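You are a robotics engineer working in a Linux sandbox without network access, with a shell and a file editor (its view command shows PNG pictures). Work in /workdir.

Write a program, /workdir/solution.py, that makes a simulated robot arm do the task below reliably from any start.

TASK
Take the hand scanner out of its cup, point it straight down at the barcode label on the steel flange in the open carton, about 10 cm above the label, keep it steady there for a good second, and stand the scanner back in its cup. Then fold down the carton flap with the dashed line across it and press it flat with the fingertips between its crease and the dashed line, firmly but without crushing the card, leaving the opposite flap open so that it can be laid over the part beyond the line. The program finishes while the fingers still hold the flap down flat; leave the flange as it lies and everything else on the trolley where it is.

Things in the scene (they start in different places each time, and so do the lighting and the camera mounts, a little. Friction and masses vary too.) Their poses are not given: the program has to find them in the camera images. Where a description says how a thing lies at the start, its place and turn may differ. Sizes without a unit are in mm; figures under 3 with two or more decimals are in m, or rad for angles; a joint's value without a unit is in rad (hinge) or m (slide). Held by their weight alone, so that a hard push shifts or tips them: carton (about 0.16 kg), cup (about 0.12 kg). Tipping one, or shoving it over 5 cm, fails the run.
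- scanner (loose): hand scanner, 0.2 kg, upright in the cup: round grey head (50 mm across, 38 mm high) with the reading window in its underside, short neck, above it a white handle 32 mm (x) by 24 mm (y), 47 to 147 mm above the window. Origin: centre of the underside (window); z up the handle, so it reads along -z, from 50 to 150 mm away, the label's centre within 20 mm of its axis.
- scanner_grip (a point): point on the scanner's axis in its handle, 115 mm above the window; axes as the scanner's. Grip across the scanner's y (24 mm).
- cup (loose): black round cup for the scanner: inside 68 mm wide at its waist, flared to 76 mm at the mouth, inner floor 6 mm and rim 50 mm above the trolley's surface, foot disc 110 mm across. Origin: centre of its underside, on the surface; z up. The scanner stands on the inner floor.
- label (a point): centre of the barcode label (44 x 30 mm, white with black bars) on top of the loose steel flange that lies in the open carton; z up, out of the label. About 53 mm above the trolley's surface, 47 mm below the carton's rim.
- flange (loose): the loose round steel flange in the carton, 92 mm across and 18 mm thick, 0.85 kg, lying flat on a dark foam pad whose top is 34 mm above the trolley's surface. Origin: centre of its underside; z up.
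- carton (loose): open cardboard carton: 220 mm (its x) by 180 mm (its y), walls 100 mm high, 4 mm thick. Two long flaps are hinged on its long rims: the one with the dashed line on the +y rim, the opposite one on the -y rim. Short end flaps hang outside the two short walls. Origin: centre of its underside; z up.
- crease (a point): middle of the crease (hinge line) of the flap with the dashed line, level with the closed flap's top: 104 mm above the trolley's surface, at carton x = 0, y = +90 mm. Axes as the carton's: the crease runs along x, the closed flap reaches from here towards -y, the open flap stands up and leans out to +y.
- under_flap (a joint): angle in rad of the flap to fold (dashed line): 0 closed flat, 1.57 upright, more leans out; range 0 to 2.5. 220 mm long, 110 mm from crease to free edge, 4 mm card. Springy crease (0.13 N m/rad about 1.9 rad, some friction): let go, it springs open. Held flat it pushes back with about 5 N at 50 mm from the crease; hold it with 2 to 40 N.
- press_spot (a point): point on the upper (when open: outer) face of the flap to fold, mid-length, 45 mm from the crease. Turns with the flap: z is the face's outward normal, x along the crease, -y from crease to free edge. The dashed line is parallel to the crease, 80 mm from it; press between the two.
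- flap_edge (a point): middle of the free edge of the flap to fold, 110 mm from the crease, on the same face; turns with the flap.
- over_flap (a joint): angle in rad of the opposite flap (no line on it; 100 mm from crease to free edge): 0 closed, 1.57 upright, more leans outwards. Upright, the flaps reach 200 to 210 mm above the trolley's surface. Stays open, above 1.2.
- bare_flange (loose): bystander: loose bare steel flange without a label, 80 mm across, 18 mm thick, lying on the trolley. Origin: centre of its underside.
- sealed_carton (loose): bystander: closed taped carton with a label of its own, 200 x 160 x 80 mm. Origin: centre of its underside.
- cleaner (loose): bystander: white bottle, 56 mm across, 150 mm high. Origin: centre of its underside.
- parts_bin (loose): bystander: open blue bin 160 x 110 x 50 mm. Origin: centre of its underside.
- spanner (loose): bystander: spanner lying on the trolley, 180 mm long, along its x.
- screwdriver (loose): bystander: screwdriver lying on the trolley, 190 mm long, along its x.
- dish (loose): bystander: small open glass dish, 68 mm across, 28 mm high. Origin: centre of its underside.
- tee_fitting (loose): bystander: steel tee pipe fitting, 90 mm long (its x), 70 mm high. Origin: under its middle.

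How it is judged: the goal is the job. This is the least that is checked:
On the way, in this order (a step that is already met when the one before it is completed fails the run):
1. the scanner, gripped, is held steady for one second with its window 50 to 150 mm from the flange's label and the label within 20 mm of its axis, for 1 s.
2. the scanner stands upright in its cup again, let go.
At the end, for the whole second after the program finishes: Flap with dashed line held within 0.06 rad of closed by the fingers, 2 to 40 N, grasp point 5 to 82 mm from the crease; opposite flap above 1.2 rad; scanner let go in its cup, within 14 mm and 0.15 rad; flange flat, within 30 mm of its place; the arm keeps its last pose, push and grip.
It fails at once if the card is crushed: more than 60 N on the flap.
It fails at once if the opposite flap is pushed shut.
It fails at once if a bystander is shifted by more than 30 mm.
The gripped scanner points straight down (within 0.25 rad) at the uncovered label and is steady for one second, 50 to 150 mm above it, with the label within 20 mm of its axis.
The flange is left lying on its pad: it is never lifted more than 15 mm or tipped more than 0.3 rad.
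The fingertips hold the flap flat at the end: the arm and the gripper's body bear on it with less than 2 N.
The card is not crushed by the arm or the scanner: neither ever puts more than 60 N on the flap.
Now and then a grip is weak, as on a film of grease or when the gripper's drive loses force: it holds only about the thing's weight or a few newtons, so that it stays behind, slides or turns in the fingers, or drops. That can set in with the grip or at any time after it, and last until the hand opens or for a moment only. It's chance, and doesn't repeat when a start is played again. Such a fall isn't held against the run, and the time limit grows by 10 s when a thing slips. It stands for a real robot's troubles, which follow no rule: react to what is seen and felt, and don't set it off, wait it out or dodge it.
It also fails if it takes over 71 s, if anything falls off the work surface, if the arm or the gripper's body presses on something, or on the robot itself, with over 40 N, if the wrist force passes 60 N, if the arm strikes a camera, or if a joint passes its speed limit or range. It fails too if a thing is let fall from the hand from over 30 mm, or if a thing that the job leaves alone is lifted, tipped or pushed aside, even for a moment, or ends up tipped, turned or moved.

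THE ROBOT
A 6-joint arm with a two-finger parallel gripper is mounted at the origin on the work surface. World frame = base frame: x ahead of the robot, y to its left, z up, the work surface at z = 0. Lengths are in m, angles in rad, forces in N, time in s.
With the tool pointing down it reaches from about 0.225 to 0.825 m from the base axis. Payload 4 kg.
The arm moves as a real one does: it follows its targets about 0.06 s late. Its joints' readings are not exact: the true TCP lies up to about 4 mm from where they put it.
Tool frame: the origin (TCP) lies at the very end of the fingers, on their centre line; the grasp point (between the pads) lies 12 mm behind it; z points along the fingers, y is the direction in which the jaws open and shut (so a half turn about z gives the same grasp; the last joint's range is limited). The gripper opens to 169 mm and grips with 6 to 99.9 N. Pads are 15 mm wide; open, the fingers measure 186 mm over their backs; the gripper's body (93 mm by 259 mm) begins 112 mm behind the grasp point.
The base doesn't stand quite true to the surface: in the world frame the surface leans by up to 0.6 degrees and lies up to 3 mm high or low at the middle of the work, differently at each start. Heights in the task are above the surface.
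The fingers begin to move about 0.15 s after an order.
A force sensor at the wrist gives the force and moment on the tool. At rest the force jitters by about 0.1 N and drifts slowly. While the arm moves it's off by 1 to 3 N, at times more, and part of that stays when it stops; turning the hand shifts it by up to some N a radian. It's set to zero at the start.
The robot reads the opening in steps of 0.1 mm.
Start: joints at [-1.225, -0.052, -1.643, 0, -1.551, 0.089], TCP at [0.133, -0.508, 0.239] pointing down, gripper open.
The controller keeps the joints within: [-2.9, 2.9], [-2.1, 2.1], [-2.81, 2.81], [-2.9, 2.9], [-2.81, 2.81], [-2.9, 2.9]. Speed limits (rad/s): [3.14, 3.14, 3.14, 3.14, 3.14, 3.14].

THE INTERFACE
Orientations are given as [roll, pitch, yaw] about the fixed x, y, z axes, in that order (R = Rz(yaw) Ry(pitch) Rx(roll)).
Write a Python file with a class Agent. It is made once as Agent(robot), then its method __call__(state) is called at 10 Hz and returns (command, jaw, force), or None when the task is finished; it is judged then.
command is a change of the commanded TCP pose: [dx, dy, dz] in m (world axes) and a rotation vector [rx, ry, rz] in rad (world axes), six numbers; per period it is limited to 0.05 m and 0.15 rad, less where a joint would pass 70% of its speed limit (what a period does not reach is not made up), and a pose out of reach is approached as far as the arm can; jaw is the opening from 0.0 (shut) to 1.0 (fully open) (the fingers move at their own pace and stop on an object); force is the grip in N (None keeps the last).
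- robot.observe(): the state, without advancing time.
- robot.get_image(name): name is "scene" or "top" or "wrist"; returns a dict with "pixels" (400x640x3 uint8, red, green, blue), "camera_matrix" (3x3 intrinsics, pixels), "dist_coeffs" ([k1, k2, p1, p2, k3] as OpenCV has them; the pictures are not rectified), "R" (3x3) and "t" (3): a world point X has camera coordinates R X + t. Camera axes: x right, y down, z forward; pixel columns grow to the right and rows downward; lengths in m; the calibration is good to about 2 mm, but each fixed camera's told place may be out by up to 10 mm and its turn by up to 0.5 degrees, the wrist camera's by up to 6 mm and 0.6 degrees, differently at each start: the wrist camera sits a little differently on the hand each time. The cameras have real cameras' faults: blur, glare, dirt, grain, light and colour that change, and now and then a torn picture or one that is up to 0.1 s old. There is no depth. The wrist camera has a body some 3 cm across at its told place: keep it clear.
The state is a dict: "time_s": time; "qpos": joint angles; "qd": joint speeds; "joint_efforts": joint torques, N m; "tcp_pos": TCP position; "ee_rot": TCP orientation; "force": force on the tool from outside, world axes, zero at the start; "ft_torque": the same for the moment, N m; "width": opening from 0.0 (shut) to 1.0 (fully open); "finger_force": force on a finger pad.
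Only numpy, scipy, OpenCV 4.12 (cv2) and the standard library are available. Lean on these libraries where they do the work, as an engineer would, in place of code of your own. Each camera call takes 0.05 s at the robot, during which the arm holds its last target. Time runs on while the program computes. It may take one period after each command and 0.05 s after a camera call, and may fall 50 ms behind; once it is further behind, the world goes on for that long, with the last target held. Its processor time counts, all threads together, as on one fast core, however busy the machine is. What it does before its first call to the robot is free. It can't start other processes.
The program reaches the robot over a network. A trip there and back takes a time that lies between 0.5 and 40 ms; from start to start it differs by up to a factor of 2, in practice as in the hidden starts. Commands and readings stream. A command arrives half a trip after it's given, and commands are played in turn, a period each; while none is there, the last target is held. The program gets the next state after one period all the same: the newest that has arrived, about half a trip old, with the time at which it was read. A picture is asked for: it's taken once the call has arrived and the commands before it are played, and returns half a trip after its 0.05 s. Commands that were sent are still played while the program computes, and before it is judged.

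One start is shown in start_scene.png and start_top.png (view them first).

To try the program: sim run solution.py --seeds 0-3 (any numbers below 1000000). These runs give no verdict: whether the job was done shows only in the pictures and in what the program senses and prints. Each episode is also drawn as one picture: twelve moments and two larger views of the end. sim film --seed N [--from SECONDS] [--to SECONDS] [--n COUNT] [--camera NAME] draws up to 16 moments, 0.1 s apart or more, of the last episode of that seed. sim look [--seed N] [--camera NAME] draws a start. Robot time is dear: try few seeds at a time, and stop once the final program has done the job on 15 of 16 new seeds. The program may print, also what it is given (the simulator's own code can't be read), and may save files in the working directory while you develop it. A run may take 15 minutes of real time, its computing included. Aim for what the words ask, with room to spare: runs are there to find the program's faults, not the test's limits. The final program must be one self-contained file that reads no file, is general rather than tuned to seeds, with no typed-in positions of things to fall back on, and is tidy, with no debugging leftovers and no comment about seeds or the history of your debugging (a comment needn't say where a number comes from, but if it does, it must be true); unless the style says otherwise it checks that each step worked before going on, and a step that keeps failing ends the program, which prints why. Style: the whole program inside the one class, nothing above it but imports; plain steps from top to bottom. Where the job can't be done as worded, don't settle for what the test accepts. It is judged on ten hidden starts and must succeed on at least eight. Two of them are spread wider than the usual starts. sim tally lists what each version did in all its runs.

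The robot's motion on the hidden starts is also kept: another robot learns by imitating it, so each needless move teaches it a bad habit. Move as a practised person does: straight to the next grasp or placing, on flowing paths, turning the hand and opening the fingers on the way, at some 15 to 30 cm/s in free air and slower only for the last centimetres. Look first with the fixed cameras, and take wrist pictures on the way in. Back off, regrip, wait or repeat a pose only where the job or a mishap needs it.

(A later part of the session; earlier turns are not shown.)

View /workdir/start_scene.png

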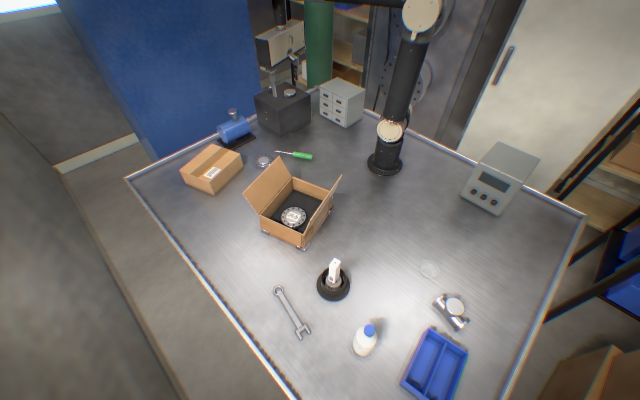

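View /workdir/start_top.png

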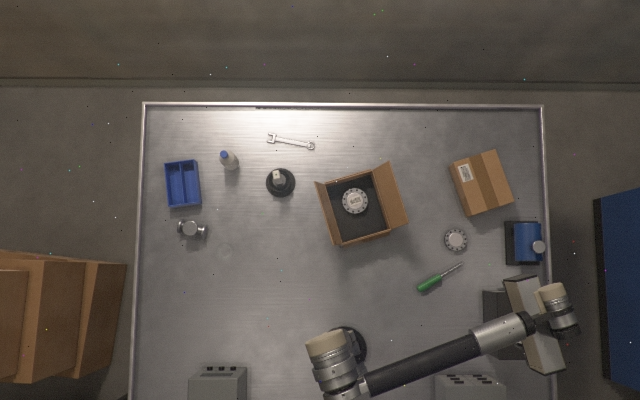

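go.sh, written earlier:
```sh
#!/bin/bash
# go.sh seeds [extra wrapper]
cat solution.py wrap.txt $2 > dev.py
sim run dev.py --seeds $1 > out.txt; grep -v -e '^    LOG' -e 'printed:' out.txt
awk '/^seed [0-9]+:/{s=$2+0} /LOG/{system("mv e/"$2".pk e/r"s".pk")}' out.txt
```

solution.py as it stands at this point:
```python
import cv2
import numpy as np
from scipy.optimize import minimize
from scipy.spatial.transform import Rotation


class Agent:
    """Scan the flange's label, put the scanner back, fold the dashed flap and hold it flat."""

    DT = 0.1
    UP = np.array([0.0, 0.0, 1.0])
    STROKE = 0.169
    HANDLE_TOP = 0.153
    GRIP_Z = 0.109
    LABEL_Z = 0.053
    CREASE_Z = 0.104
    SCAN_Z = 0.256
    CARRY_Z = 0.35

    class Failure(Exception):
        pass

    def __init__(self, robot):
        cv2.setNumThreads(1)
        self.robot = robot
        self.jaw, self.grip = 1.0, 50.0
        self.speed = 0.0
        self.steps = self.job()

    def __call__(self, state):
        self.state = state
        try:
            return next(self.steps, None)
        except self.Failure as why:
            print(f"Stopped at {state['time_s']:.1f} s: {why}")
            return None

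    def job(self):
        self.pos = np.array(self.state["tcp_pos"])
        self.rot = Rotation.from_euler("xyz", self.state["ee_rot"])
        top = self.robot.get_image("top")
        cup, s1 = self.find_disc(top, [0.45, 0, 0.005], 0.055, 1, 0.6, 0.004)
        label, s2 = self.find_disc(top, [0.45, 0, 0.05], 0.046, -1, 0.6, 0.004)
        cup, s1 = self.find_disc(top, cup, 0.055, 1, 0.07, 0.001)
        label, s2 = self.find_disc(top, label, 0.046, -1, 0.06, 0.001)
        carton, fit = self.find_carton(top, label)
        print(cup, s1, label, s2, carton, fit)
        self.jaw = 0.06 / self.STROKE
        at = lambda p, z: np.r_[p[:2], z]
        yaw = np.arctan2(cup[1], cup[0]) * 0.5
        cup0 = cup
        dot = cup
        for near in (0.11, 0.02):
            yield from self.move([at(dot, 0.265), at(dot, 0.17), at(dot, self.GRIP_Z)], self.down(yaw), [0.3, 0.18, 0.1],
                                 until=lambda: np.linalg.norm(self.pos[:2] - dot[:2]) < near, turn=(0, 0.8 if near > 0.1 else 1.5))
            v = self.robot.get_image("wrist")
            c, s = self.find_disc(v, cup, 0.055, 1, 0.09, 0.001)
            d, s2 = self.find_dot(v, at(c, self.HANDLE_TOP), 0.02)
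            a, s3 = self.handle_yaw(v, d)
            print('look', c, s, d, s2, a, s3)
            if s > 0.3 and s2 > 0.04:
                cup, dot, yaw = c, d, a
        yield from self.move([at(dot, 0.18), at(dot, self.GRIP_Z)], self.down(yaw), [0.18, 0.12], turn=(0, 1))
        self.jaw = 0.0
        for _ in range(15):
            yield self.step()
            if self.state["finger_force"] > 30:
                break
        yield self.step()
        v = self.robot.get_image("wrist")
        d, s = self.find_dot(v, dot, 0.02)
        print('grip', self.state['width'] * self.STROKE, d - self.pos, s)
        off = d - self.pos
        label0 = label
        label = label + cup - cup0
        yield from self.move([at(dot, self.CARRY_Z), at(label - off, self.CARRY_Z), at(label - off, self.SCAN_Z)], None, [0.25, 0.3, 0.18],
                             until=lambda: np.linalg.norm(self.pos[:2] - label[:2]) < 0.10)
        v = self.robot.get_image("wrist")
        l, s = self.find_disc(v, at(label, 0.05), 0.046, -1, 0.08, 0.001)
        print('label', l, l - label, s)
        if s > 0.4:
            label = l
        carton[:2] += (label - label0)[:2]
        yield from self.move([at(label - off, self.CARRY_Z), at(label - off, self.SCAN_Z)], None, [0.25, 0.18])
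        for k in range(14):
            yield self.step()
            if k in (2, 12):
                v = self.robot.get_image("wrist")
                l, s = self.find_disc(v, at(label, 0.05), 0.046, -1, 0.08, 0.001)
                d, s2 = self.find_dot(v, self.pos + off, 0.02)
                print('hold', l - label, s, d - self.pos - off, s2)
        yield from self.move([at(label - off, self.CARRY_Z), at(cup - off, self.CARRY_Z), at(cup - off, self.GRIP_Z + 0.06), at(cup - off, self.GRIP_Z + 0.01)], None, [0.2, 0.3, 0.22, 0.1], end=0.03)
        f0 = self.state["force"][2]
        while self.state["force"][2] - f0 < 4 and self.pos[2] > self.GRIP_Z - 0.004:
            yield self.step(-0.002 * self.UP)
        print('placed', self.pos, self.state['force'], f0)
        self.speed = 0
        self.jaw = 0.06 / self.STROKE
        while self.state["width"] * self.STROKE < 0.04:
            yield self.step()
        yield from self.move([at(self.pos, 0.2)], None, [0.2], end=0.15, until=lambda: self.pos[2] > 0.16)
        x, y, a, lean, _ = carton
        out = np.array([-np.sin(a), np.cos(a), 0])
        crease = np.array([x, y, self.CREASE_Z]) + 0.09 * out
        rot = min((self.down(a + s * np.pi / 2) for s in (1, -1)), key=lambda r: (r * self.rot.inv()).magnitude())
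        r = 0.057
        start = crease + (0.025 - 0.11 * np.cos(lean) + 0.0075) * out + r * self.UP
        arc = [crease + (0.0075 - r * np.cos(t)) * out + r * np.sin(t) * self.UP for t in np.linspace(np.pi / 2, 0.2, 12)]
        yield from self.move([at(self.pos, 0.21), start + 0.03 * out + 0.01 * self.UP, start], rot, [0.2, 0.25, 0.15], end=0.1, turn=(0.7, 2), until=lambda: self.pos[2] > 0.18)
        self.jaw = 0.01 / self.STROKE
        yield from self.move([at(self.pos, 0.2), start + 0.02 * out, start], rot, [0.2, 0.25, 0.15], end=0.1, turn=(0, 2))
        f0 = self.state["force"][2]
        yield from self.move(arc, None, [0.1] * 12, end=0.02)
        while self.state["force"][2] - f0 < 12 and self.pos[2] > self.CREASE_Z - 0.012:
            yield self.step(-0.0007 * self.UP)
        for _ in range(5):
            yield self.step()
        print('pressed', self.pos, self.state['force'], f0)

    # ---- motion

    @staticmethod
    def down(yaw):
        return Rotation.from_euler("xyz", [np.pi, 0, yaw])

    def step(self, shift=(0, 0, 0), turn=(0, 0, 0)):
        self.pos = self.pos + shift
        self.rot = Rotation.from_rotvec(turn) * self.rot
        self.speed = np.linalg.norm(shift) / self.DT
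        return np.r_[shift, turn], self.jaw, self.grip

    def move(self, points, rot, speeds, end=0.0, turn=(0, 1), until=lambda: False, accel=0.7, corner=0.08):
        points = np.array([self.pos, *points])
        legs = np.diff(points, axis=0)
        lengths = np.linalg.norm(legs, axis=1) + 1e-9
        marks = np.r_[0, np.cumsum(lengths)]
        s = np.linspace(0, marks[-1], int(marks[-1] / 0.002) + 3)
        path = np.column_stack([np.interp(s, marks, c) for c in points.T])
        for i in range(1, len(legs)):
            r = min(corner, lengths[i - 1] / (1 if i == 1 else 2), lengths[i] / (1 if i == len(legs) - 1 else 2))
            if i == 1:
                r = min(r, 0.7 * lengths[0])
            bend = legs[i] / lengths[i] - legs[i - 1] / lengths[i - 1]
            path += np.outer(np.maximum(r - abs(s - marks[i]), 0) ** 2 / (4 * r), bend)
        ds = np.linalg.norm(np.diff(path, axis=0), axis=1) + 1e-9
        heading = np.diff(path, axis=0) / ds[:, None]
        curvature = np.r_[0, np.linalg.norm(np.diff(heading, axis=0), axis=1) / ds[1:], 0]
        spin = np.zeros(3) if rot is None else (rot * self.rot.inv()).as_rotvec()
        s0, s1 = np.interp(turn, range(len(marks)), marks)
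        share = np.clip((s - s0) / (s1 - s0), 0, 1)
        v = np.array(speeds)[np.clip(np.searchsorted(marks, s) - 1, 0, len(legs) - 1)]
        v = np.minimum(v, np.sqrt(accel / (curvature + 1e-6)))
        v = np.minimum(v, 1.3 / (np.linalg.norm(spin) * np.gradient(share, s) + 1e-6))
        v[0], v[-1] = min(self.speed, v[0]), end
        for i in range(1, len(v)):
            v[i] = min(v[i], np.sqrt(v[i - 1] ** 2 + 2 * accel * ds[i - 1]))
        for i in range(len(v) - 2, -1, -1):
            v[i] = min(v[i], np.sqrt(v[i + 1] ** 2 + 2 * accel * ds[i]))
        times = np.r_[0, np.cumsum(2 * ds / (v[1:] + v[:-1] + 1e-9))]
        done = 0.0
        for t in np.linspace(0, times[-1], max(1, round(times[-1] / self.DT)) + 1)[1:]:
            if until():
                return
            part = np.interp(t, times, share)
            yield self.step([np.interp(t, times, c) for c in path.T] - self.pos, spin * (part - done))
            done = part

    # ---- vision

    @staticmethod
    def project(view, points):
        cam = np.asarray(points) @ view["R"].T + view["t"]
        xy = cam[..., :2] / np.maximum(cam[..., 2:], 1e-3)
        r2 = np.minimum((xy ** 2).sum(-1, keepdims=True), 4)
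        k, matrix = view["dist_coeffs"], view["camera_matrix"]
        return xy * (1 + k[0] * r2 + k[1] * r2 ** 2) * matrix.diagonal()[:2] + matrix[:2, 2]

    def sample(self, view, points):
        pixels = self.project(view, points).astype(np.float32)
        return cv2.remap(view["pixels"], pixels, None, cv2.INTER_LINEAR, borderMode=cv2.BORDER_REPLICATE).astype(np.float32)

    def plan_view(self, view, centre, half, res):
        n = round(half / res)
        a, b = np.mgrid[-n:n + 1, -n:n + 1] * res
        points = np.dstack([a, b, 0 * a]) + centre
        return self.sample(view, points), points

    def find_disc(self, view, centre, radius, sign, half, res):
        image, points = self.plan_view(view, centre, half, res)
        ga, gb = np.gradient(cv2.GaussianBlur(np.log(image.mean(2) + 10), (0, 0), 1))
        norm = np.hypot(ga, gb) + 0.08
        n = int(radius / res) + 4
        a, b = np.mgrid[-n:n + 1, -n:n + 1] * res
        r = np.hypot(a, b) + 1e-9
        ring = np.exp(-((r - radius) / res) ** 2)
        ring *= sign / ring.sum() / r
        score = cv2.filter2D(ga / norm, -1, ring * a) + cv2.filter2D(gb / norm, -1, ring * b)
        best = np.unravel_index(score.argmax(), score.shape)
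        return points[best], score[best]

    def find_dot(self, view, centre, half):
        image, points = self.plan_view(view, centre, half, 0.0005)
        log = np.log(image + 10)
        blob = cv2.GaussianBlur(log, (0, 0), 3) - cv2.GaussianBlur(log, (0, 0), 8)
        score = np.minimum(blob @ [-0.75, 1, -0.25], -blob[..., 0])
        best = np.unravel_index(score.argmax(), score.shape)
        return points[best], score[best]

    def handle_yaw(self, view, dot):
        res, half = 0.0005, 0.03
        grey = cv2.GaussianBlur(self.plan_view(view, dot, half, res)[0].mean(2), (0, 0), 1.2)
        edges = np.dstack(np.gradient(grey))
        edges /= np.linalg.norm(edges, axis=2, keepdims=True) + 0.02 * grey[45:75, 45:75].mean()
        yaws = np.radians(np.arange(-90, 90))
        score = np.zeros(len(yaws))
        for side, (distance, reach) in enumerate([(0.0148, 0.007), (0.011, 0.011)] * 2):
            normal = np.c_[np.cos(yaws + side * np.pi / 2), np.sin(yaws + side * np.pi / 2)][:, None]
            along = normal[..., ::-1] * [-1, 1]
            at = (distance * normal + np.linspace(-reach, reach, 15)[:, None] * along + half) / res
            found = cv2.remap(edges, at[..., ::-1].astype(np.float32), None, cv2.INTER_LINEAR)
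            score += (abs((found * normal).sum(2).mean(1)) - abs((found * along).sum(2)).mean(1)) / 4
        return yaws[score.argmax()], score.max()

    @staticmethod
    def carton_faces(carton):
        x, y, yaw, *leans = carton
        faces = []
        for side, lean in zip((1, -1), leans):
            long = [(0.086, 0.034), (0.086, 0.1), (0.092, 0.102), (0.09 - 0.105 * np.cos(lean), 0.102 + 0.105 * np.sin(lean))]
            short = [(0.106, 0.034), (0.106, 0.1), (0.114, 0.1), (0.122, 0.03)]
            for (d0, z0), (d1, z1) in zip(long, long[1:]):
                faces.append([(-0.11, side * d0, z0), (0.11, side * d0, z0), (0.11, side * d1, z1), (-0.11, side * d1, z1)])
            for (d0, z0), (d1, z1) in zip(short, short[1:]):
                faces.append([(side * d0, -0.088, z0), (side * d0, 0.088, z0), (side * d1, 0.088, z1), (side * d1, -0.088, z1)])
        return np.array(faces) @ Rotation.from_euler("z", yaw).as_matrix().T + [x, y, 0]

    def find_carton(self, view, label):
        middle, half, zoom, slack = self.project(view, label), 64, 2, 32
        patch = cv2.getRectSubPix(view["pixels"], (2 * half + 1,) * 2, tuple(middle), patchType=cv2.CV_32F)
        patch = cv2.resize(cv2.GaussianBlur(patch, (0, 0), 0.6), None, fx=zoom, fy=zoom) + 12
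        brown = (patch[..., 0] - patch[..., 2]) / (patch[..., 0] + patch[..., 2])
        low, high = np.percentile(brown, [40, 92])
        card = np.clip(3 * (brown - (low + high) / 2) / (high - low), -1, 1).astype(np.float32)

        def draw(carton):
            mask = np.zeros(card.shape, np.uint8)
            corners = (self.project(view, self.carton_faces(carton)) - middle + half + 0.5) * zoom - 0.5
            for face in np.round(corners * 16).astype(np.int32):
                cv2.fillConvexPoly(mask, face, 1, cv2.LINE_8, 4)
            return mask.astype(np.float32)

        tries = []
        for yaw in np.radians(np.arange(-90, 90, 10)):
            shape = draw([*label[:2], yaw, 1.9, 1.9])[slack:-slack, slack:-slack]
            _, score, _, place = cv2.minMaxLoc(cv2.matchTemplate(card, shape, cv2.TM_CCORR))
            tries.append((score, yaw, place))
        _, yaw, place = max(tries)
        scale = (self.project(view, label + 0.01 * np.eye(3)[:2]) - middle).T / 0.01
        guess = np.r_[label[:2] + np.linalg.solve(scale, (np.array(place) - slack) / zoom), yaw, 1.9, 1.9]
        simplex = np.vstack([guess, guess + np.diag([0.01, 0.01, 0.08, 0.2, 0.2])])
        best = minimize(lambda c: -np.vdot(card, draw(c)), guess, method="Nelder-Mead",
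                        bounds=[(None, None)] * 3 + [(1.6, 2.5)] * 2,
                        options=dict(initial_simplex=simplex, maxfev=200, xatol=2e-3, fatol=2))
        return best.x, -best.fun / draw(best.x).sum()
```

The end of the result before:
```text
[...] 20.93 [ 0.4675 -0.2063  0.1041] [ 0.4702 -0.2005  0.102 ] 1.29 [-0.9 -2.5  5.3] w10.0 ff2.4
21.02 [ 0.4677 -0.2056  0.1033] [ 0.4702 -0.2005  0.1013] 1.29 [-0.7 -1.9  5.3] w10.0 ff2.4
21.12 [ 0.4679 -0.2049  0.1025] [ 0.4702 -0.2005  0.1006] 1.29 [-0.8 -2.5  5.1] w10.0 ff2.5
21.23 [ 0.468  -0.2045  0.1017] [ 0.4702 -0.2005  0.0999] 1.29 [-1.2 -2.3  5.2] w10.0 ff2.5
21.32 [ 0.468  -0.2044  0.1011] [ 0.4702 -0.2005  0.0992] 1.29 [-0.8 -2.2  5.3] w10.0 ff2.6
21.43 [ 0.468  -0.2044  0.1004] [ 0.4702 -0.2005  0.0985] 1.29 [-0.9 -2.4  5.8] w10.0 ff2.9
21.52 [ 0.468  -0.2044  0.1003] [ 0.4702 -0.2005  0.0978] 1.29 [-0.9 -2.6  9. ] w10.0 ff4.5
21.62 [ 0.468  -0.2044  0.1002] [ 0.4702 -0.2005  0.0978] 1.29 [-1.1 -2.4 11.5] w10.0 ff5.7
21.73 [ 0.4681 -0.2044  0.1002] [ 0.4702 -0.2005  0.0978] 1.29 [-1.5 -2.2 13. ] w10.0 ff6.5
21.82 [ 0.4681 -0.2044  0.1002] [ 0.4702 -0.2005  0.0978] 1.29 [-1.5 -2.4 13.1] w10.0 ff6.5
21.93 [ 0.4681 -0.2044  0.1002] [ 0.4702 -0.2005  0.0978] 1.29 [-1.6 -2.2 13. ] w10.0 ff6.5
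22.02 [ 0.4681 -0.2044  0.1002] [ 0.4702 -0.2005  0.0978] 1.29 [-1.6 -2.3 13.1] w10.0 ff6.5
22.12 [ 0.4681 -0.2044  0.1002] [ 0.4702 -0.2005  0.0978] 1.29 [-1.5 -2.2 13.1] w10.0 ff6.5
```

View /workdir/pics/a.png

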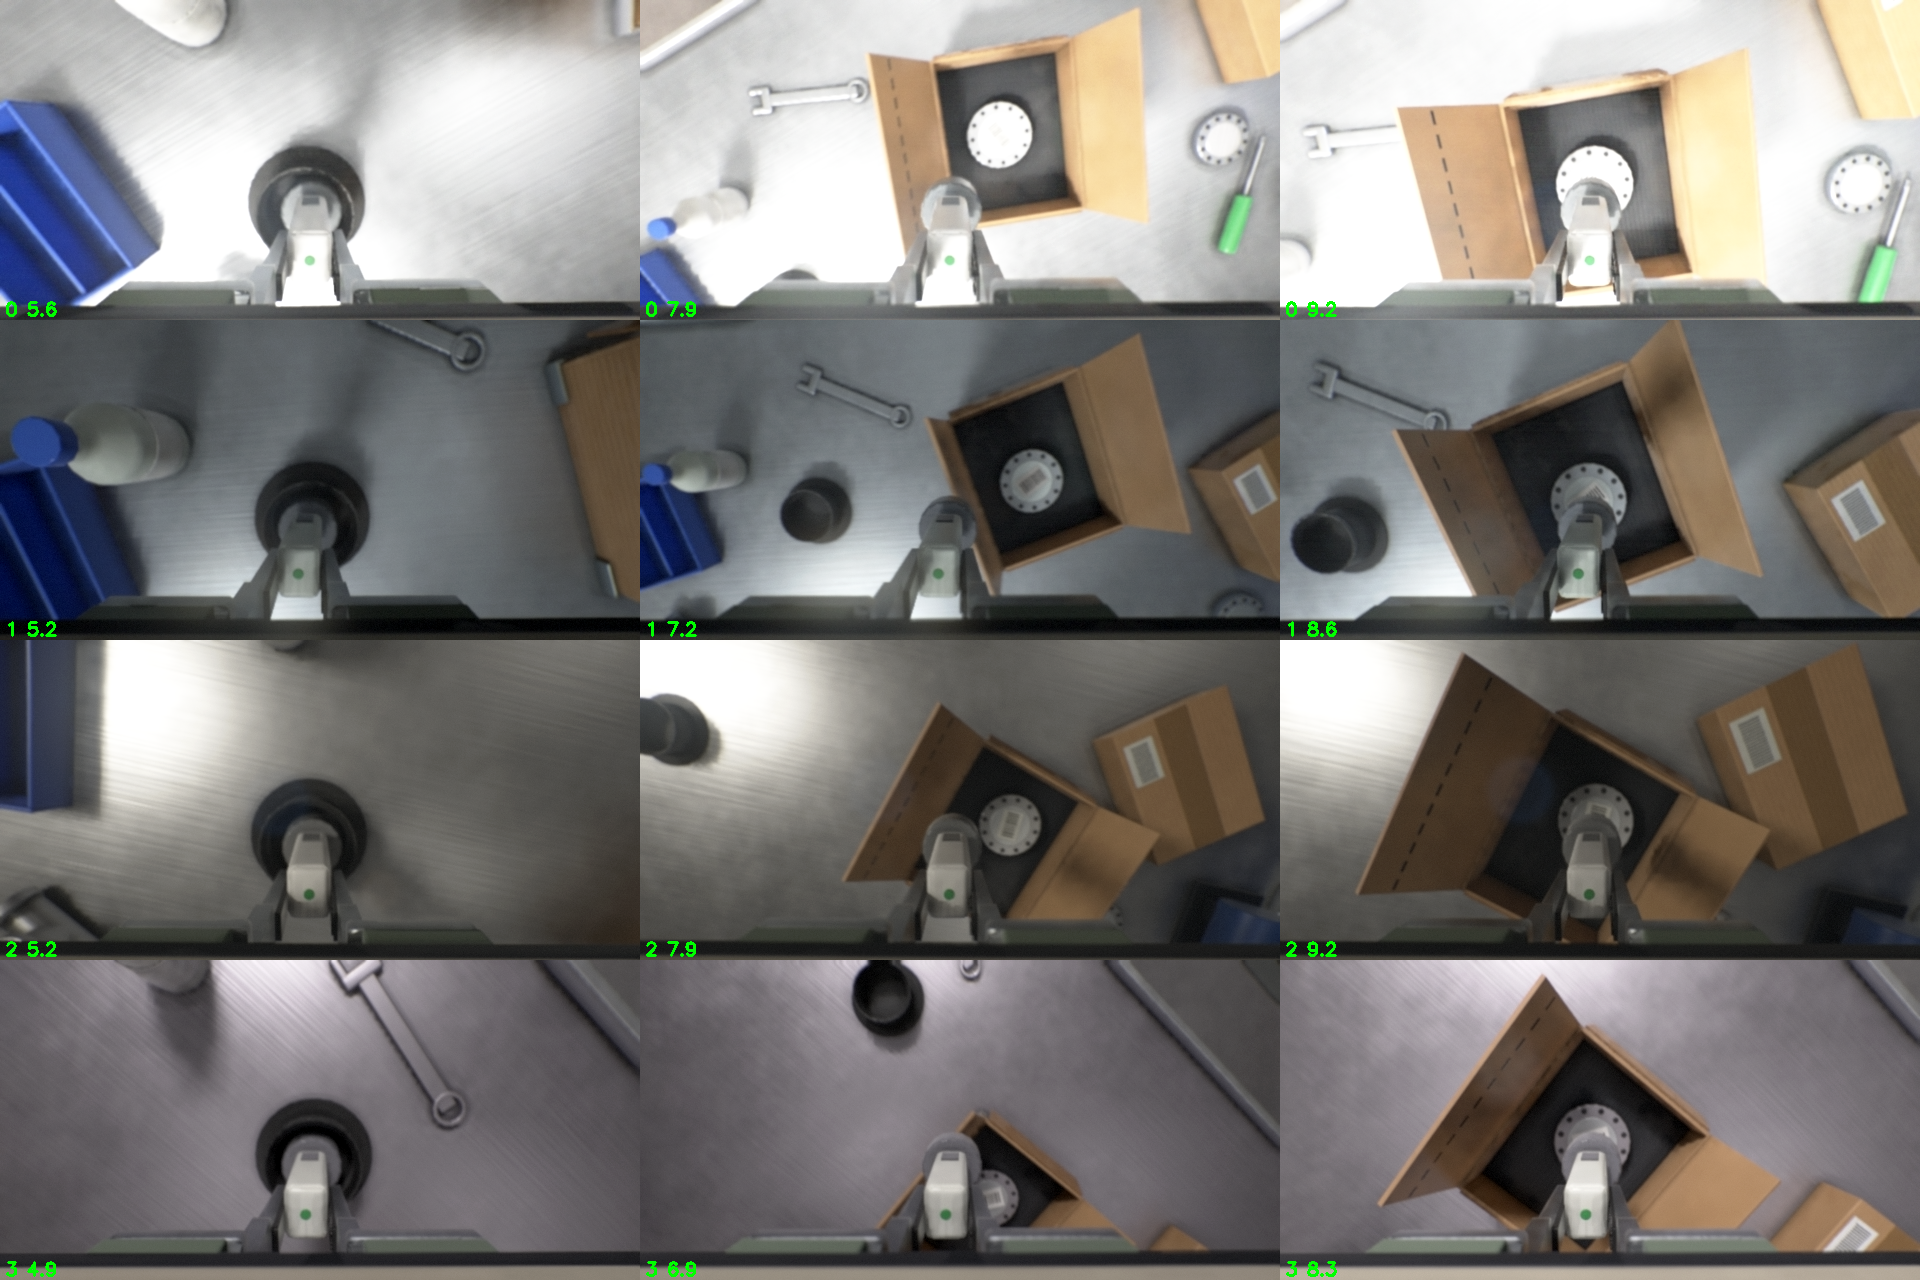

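```bash
cd /workdir; sed -i 's/yield self.step(-0.0007 \* self.UP)/yield self.step(-0.0012 * self.UP)/; s/np.pi \/ 2, 0.2, 12/np.pi \/ 2, 0.12, 12/' solution.py; ./go.sh 4-11 | grep -v drawn; cat > ff.py <<'E'
import pickle,sys,numpy as np
for s in sys.argv[1:]:
    pics,log=pickle.load(open(f'e/r{s}.pk','rb'))
    g=[(l[0]['time_s'],l[0]['finger_force'],l[0]['width']*169) for l in log if l[2]==0]
    o=[];last=None
    for t,f,w in g[4:]:
        if last is None or abs(f-last[0])>2 or abs(w-last[1])>0.25: o.append('%.1f:f%.1f,w%.1f'%(t,f,w)); last=(f,w)
    print(s,*o)
E
python3 ff.py 0 1 2 3 4 5 6 7 8 9 10 11
```

```text
seed 4: ran (20.88 s, 0.2 s of it while the program computed)
  peaks (forces smoothed over 0.04 s; joint_speed as a share of its limit): {'wrist_N': 17.14, 'joint_speed': 0.55}
    [0.617 0.24  0.005] 0.5400264 [ 0.526 -0.188  0.05 ] 0.6878176 [ 0.5518 -0.1917 -0.3034  2.1957  2.0757] 0.9036941522677686
    look [0.625 0.238 0.005] 0.49350226 [0.6265 0.241  0.153 ] 0.09670579433441162 -0.19198621771937624 0.48839478501270833
    look [0.625 0.238 0.005] 0.58752584 [0.626 0.24  0.153] 0.11149752140045166 -0.22689280275926285 0.6482873558185405
    grip 0.023757753726046844 [ 0.001  -0.0015  0.044 ] 0.2636035680770874
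    label [ 0.534 -0.192  0.05 ] [ 0.    -0.002  0.   ] 0.72791064
    hold [0.001 0.    0.   ] 0.5588225 [ 0.    -0.001 -0.   ] 0.2175201177597046
    hold [0.001 0.    0.   ] 0.559838 [ 0.     -0.0005 -0.    ] 0.21715128421783447
    placed [0.624  0.2395 0.105 ] [-1.5184  0.3847 10.8247] -2.3799943677534627
    pressed [ 0.572  -0.1567  0.1012] [-3.46   -2.8801 16.5731] -0.0729261394565105
seed 5: ran (20.94 s, 0.19 s of it while the program computed)
  peaks (forces smoothed over 0.04 s; joint_speed as a share of its limit): {'wrist_N': 17.13, 'joint_speed': 0.35}
    [0.5   0.306 0.005] 0.5125375 [ 0.681 -0.081  0.05 ] 0.6378603 [ 0.6513 -0.0793 -0.1573  1.8595  1.931 ] 0.8539602604673807
    look [0.506 0.303 0.005] 0.56181353 [0.506  0.3055 0.153 ] 0.09503757953643799 0.6283185307179586 0.45929443954279425
    look [0.505 0.304 0.005] 0.6136532 [0.505 0.306 0.153] 0.11788690090179443 0.5410520681182421 0.7271171269939806
    grip 0.023757753726046844 [ 0.002 -0.003  0.044] 0.4000146985054016
    label [ 0.687 -0.083  0.05 ] [0.001 0.    0.   ] 0.76882875
    hold [0.    0.001 0.   ] 0.58225536 [ 0.     0.001 -0.   ] 0.3665980100631714
    hold [0.    0.001 0.   ] 0.5873672 [ 0.      0.0005 -0.    ] 0.3626899719238281
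    placed [0.503 0.307 0.105] [-2.9828 -0.638  11.9048] -2.0203981847467842
    pressed [ 0.6637 -0.0409  0.0964] [-3.7477 -1.8276 16.8327] -0.5435811723342732
seed 6: ran (21.86 s, 0.17 s of it while the program computed)
  peaks (forces smoothed over 0.04 s; joint_speed as a share of its limit): {'wrist_N': 17.29, 'joint_speed': 0.35}
    [0.421 0.346 0.005] 0.58158267 [ 0.615 -0.161  0.05 ] 0.68152523 [ 0.6246 -0.154  -0.0756  1.7268  1.7434] 0.8688191203327922
    look [0.424 0.35  0.005] 0.46076006 [0.423  0.3545 0.153 ] 0.11616170406341553 0.4363323129985824 0.5575472953844806
    look [0.423 0.348 0.005] 0.55342895 [0.4215 0.351  0.153 ] 0.09399008750915527 0.47123889803846897 0.6485086892817967
    grip 0.023757753726046844 [ 0.0005 -0.003   0.044 ] 0.180655837059021
    label [ 0.611 -0.16   0.05 ] [-0.006 -0.001  0.   ] 0.69547904
    hold [0.001 0.001 0.   ] 0.47622222 [-0.  0. -0.] 0.20232343673706055
    hold [0.001 0.001 0.   ] 0.47670168 [-0.  0. -0.] 0.19581997394561768
    placed [0.4225 0.351  0.105 ] [-3.4059 -0.4806 11.9361] -2.3802528546185973
    pressed [ 0.6236 -0.1122  0.0988] [-2.8278 -3.6658 17.1907] 0.18763158458008178
seed 7: ran (22.88 s, 0.21 s of it while the program computed)
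  peaks (forces smoothed over 0.04 s; joint_speed as a share of its limit): {'wrist_N': 16.1, 'joint_speed': 0.39}
    [0.552 0.388 0.005] 0.55177355 [ 0.607 -0.173  0.05 ] 0.67040616 [ 0.6242 -0.177  -0.188   2.2517  1.9681] 0.8879222957353159
    look [0.548 0.387 0.005] 0.47681272 [0.5465 0.388  0.153 ] 0.12316000461578369 0.08726646259971647 0.6034040192397527
    look [0.547 0.386 0.005] 0.5952876 [0.5455 0.386  0.153 ] 0.1348475217819214 0.08726646259971647 0.623579879153914
    grip 0.023757753726046844 [ 0.     -0.0015  0.044 ] 0.23533332347869873
    label [ 0.597 -0.175  0.05 ] [-0.005  0.     0.   ] 0.69140756
    hold [0.001 0.002 0.   ] 0.5212098 [ 0.      0.0015 -0.    ] 0.27926528453826904
    hold [0.001 0.002 0.   ] 0.52420676 [ 0.      0.0005 -0.    ] 0.28124499320983887
    placed [0.547  0.3875 0.105 ] [-3.0006 -0.1776 10.6393] -3.470235011051846
    pressed [ 0.6219 -0.1388  0.0976] [-3.2551 -1.7865 15.8912] 0.45622572356131863
seed 8: ran (21.65 s, 0.17 s of it while the program computed)
  peaks (forces smoothed over 0.04 s; joint_speed as a share of its limit): {'wrist_N': 14.94, 'joint_speed': 0.36}
    [0.493 0.419 0.005] 0.59954214 [ 0.52  -0.065  0.05 ] 0.6711986 [ 0.5103 -0.0666  0.1968  1.825   1.9247] 0.9247067924816625
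    look [0.49  0.421 0.005] 0.47210056 [0.489 0.421 0.153] 0.12450766563415527 -0.10471975511965978 0.32722955821052285
    look [0.488 0.421 0.005] 0.595808 [0.4875 0.421  0.153 ] 0.1324474811553955 -0.13962634015954636 0.6745444142106095
    grip 0.023757753726046844 [0.0005 0.     0.044 ] 0.2931053638458252
    label [ 0.513 -0.064  0.05 ] [-0.002 -0.001  0.   ] 0.7210336
    hold [0.002 0.002 0.   ] 0.55088806 [-0.0005 -0.0005 -0.    ] 0.2814701795578003
    hold [0.002 0.002 0.   ] 0.5475938 [-0.  0. -0.] 0.2822079658508301
    placed [0.4875 0.421  0.105 ] [-1.1937 -0.4892 10.9706] -2.22656094556983
    pressed [ 0.4953 -0.0255  0.0988] [ 0.254  -1.8887 14.4227] 0.4221191348433217
seed 9: ran (19.61 s, 0.15 s of it while the program computed)
  peaks (forces smoothed over 0.04 s; joint_speed as a share of its limit): {'wrist_N': 15.27, 'joint_speed': 0.51}
    [0.504 0.204 0.005] 0.5537886 [ 0.594 -0.119  0.05 ] 0.6147397 [ 0.6223 -0.1119  0.1916  1.8484  2.0113] 0.8643216988908873
    look [0.495 0.196 0.005] 0.5200418 [0.4925 0.1995 0.153 ] 0.08309757709503174 0.5934119456780721 0.30006153794446283
    look [0.495 0.196 0.005] 0.5863997 [0.4925 0.199  0.153 ] 0.12803149223327637 0.4537856055185257 0.6739842034188525
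    grip 0.023757753726046844 [ 0.001  -0.0035  0.044 ] 0.23260700702667236
    label [ 0.584 -0.128  0.05 ] [-0.001 -0.001  0.   ] 0.6715015
    hold [0.    0.001 0.   ] 0.51380616 [-0.0005  0.     -0.    ] 0.2406250238418579
    hold [0.    0.001 0.   ] 0.5126524 [-0.0005  0.0005 -0.    ] 0.24019896984100342
    placed [0.494  0.1995 0.105 ] [-3.0882  0.599  11.5875] -2.871295136871769
    pressed [ 0.6045 -0.0808  0.0988] [-0.3001 -1.1601 13.0133] -1.3488403482766953
seed 10: ran (22.42 s, 0.16 s of it while the program computed)
  peaks (forces smoothed over 0.04 s; joint_speed as a share of its limit): {'wrist_N': 17.98, 'joint_speed': 0.35}
    [0.404 0.36  0.005] 0.57288027 [ 0.626 -0.168  0.05 ] 0.67627823 [ 0.6109 -0.1737 -0.2467  1.7501  2.0354] 0.8732647091712025
    look [0.4   0.355 0.005] 0.5305794 [0.402  0.3565 0.153 ] 0.08575928211212158 0.6283185307179586 0.44924228860204624
    look [0.399 0.354 0.005] 0.638912 [0.401 0.355 0.153] 0.11753833293914795 0.6981317007977318 0.7018874791791974
    grip 0.023757753726046844 [-0.0025  0.002   0.044 ] 0.34504103660583496
    label [ 0.621 -0.173  0.05 ] [0.    0.001 0.   ] 0.7801986
    hold [ 0.001 -0.001  0.   ] 0.5887708 [ 0.0005  0.0015 -0.    ] 0.34779417514801025
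    hold [0.001 0.    0.   ] 0.59149283 [ 0.  0. -0.] 0.3753169775009155
    placed [0.4015 0.352  0.105 ] [-2.1848 -1.911  12.4354] -2.4515226977418387
    pressed [ 0.6159 -0.1391  0.0976] [-2.9587 -0.6866 17.8772] -0.4646199270646426
seed 11: ran (21.81 s, 0.24 s of it while the program computed)
  peaks (forces smoothed over 0.04 s; joint_speed as a share of its limit): {'wrist_N': 18.77, 'joint_speed': 0.34}
    [0.519 0.316 0.005] 0.45485172 [ 0.574 -0.173  0.05 ] 0.5529336 [ 0.5547 -0.1557 -0.3376  2.082   1.8635] 0.7696487763146006
    look [0.532 0.307 0.005] 0.48586872 [0.533  0.3075 0.153 ] 0.11719989776611328 0.4886921905584123 0.3704646309960023
    look [0.533 0.307 0.005] 0.5523555 [0.5335 0.3085 0.153 ] 0.11504387855529785 0.4537856055185257 0.6838449318868776
    grip 0.023757753726046844 [ 0.0025 -0.001   0.044 ] 0.22224605083465576
    label [ 0.582 -0.183  0.05 ] [-0.006 -0.001  0.   ] 0.6664135
    hold [0.001 0.002 0.   ] 0.5459525 [ 0.0005 -0.0005 -0.    ] 0.2203214168548584
    hold [0.001 0.002 0.   ] 0.54672706 [ 0.  0. -0.] 0.21895086765289307
    placed [0.5305 0.308  0.105 ] [-1.5412 -0.5963 10.5641] -2.545625155141517
    pressed [ 0.5763 -0.1271  0.0976] [-4.3519 -0.1062 18.3437] 0.0215496155256511
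8 run
0 5.5:f49.8,w23.8
1 5.1:f49.7,w23.8
2 5.1:f49.6,w23.8
3 4.8:f49.9,w23.8
4 5.1:f50.0,w23.8
5 5.1:f49.8,w23.8
6 5.2:f49.6,w23.8
7 5.5:f49.7,w23.8
8 5.5:f49.9,w23.8
9 4.8:f49.6,w23.8
10 5.1:f49.6,w23.8
11 5.3:f49.7,w23.8
```

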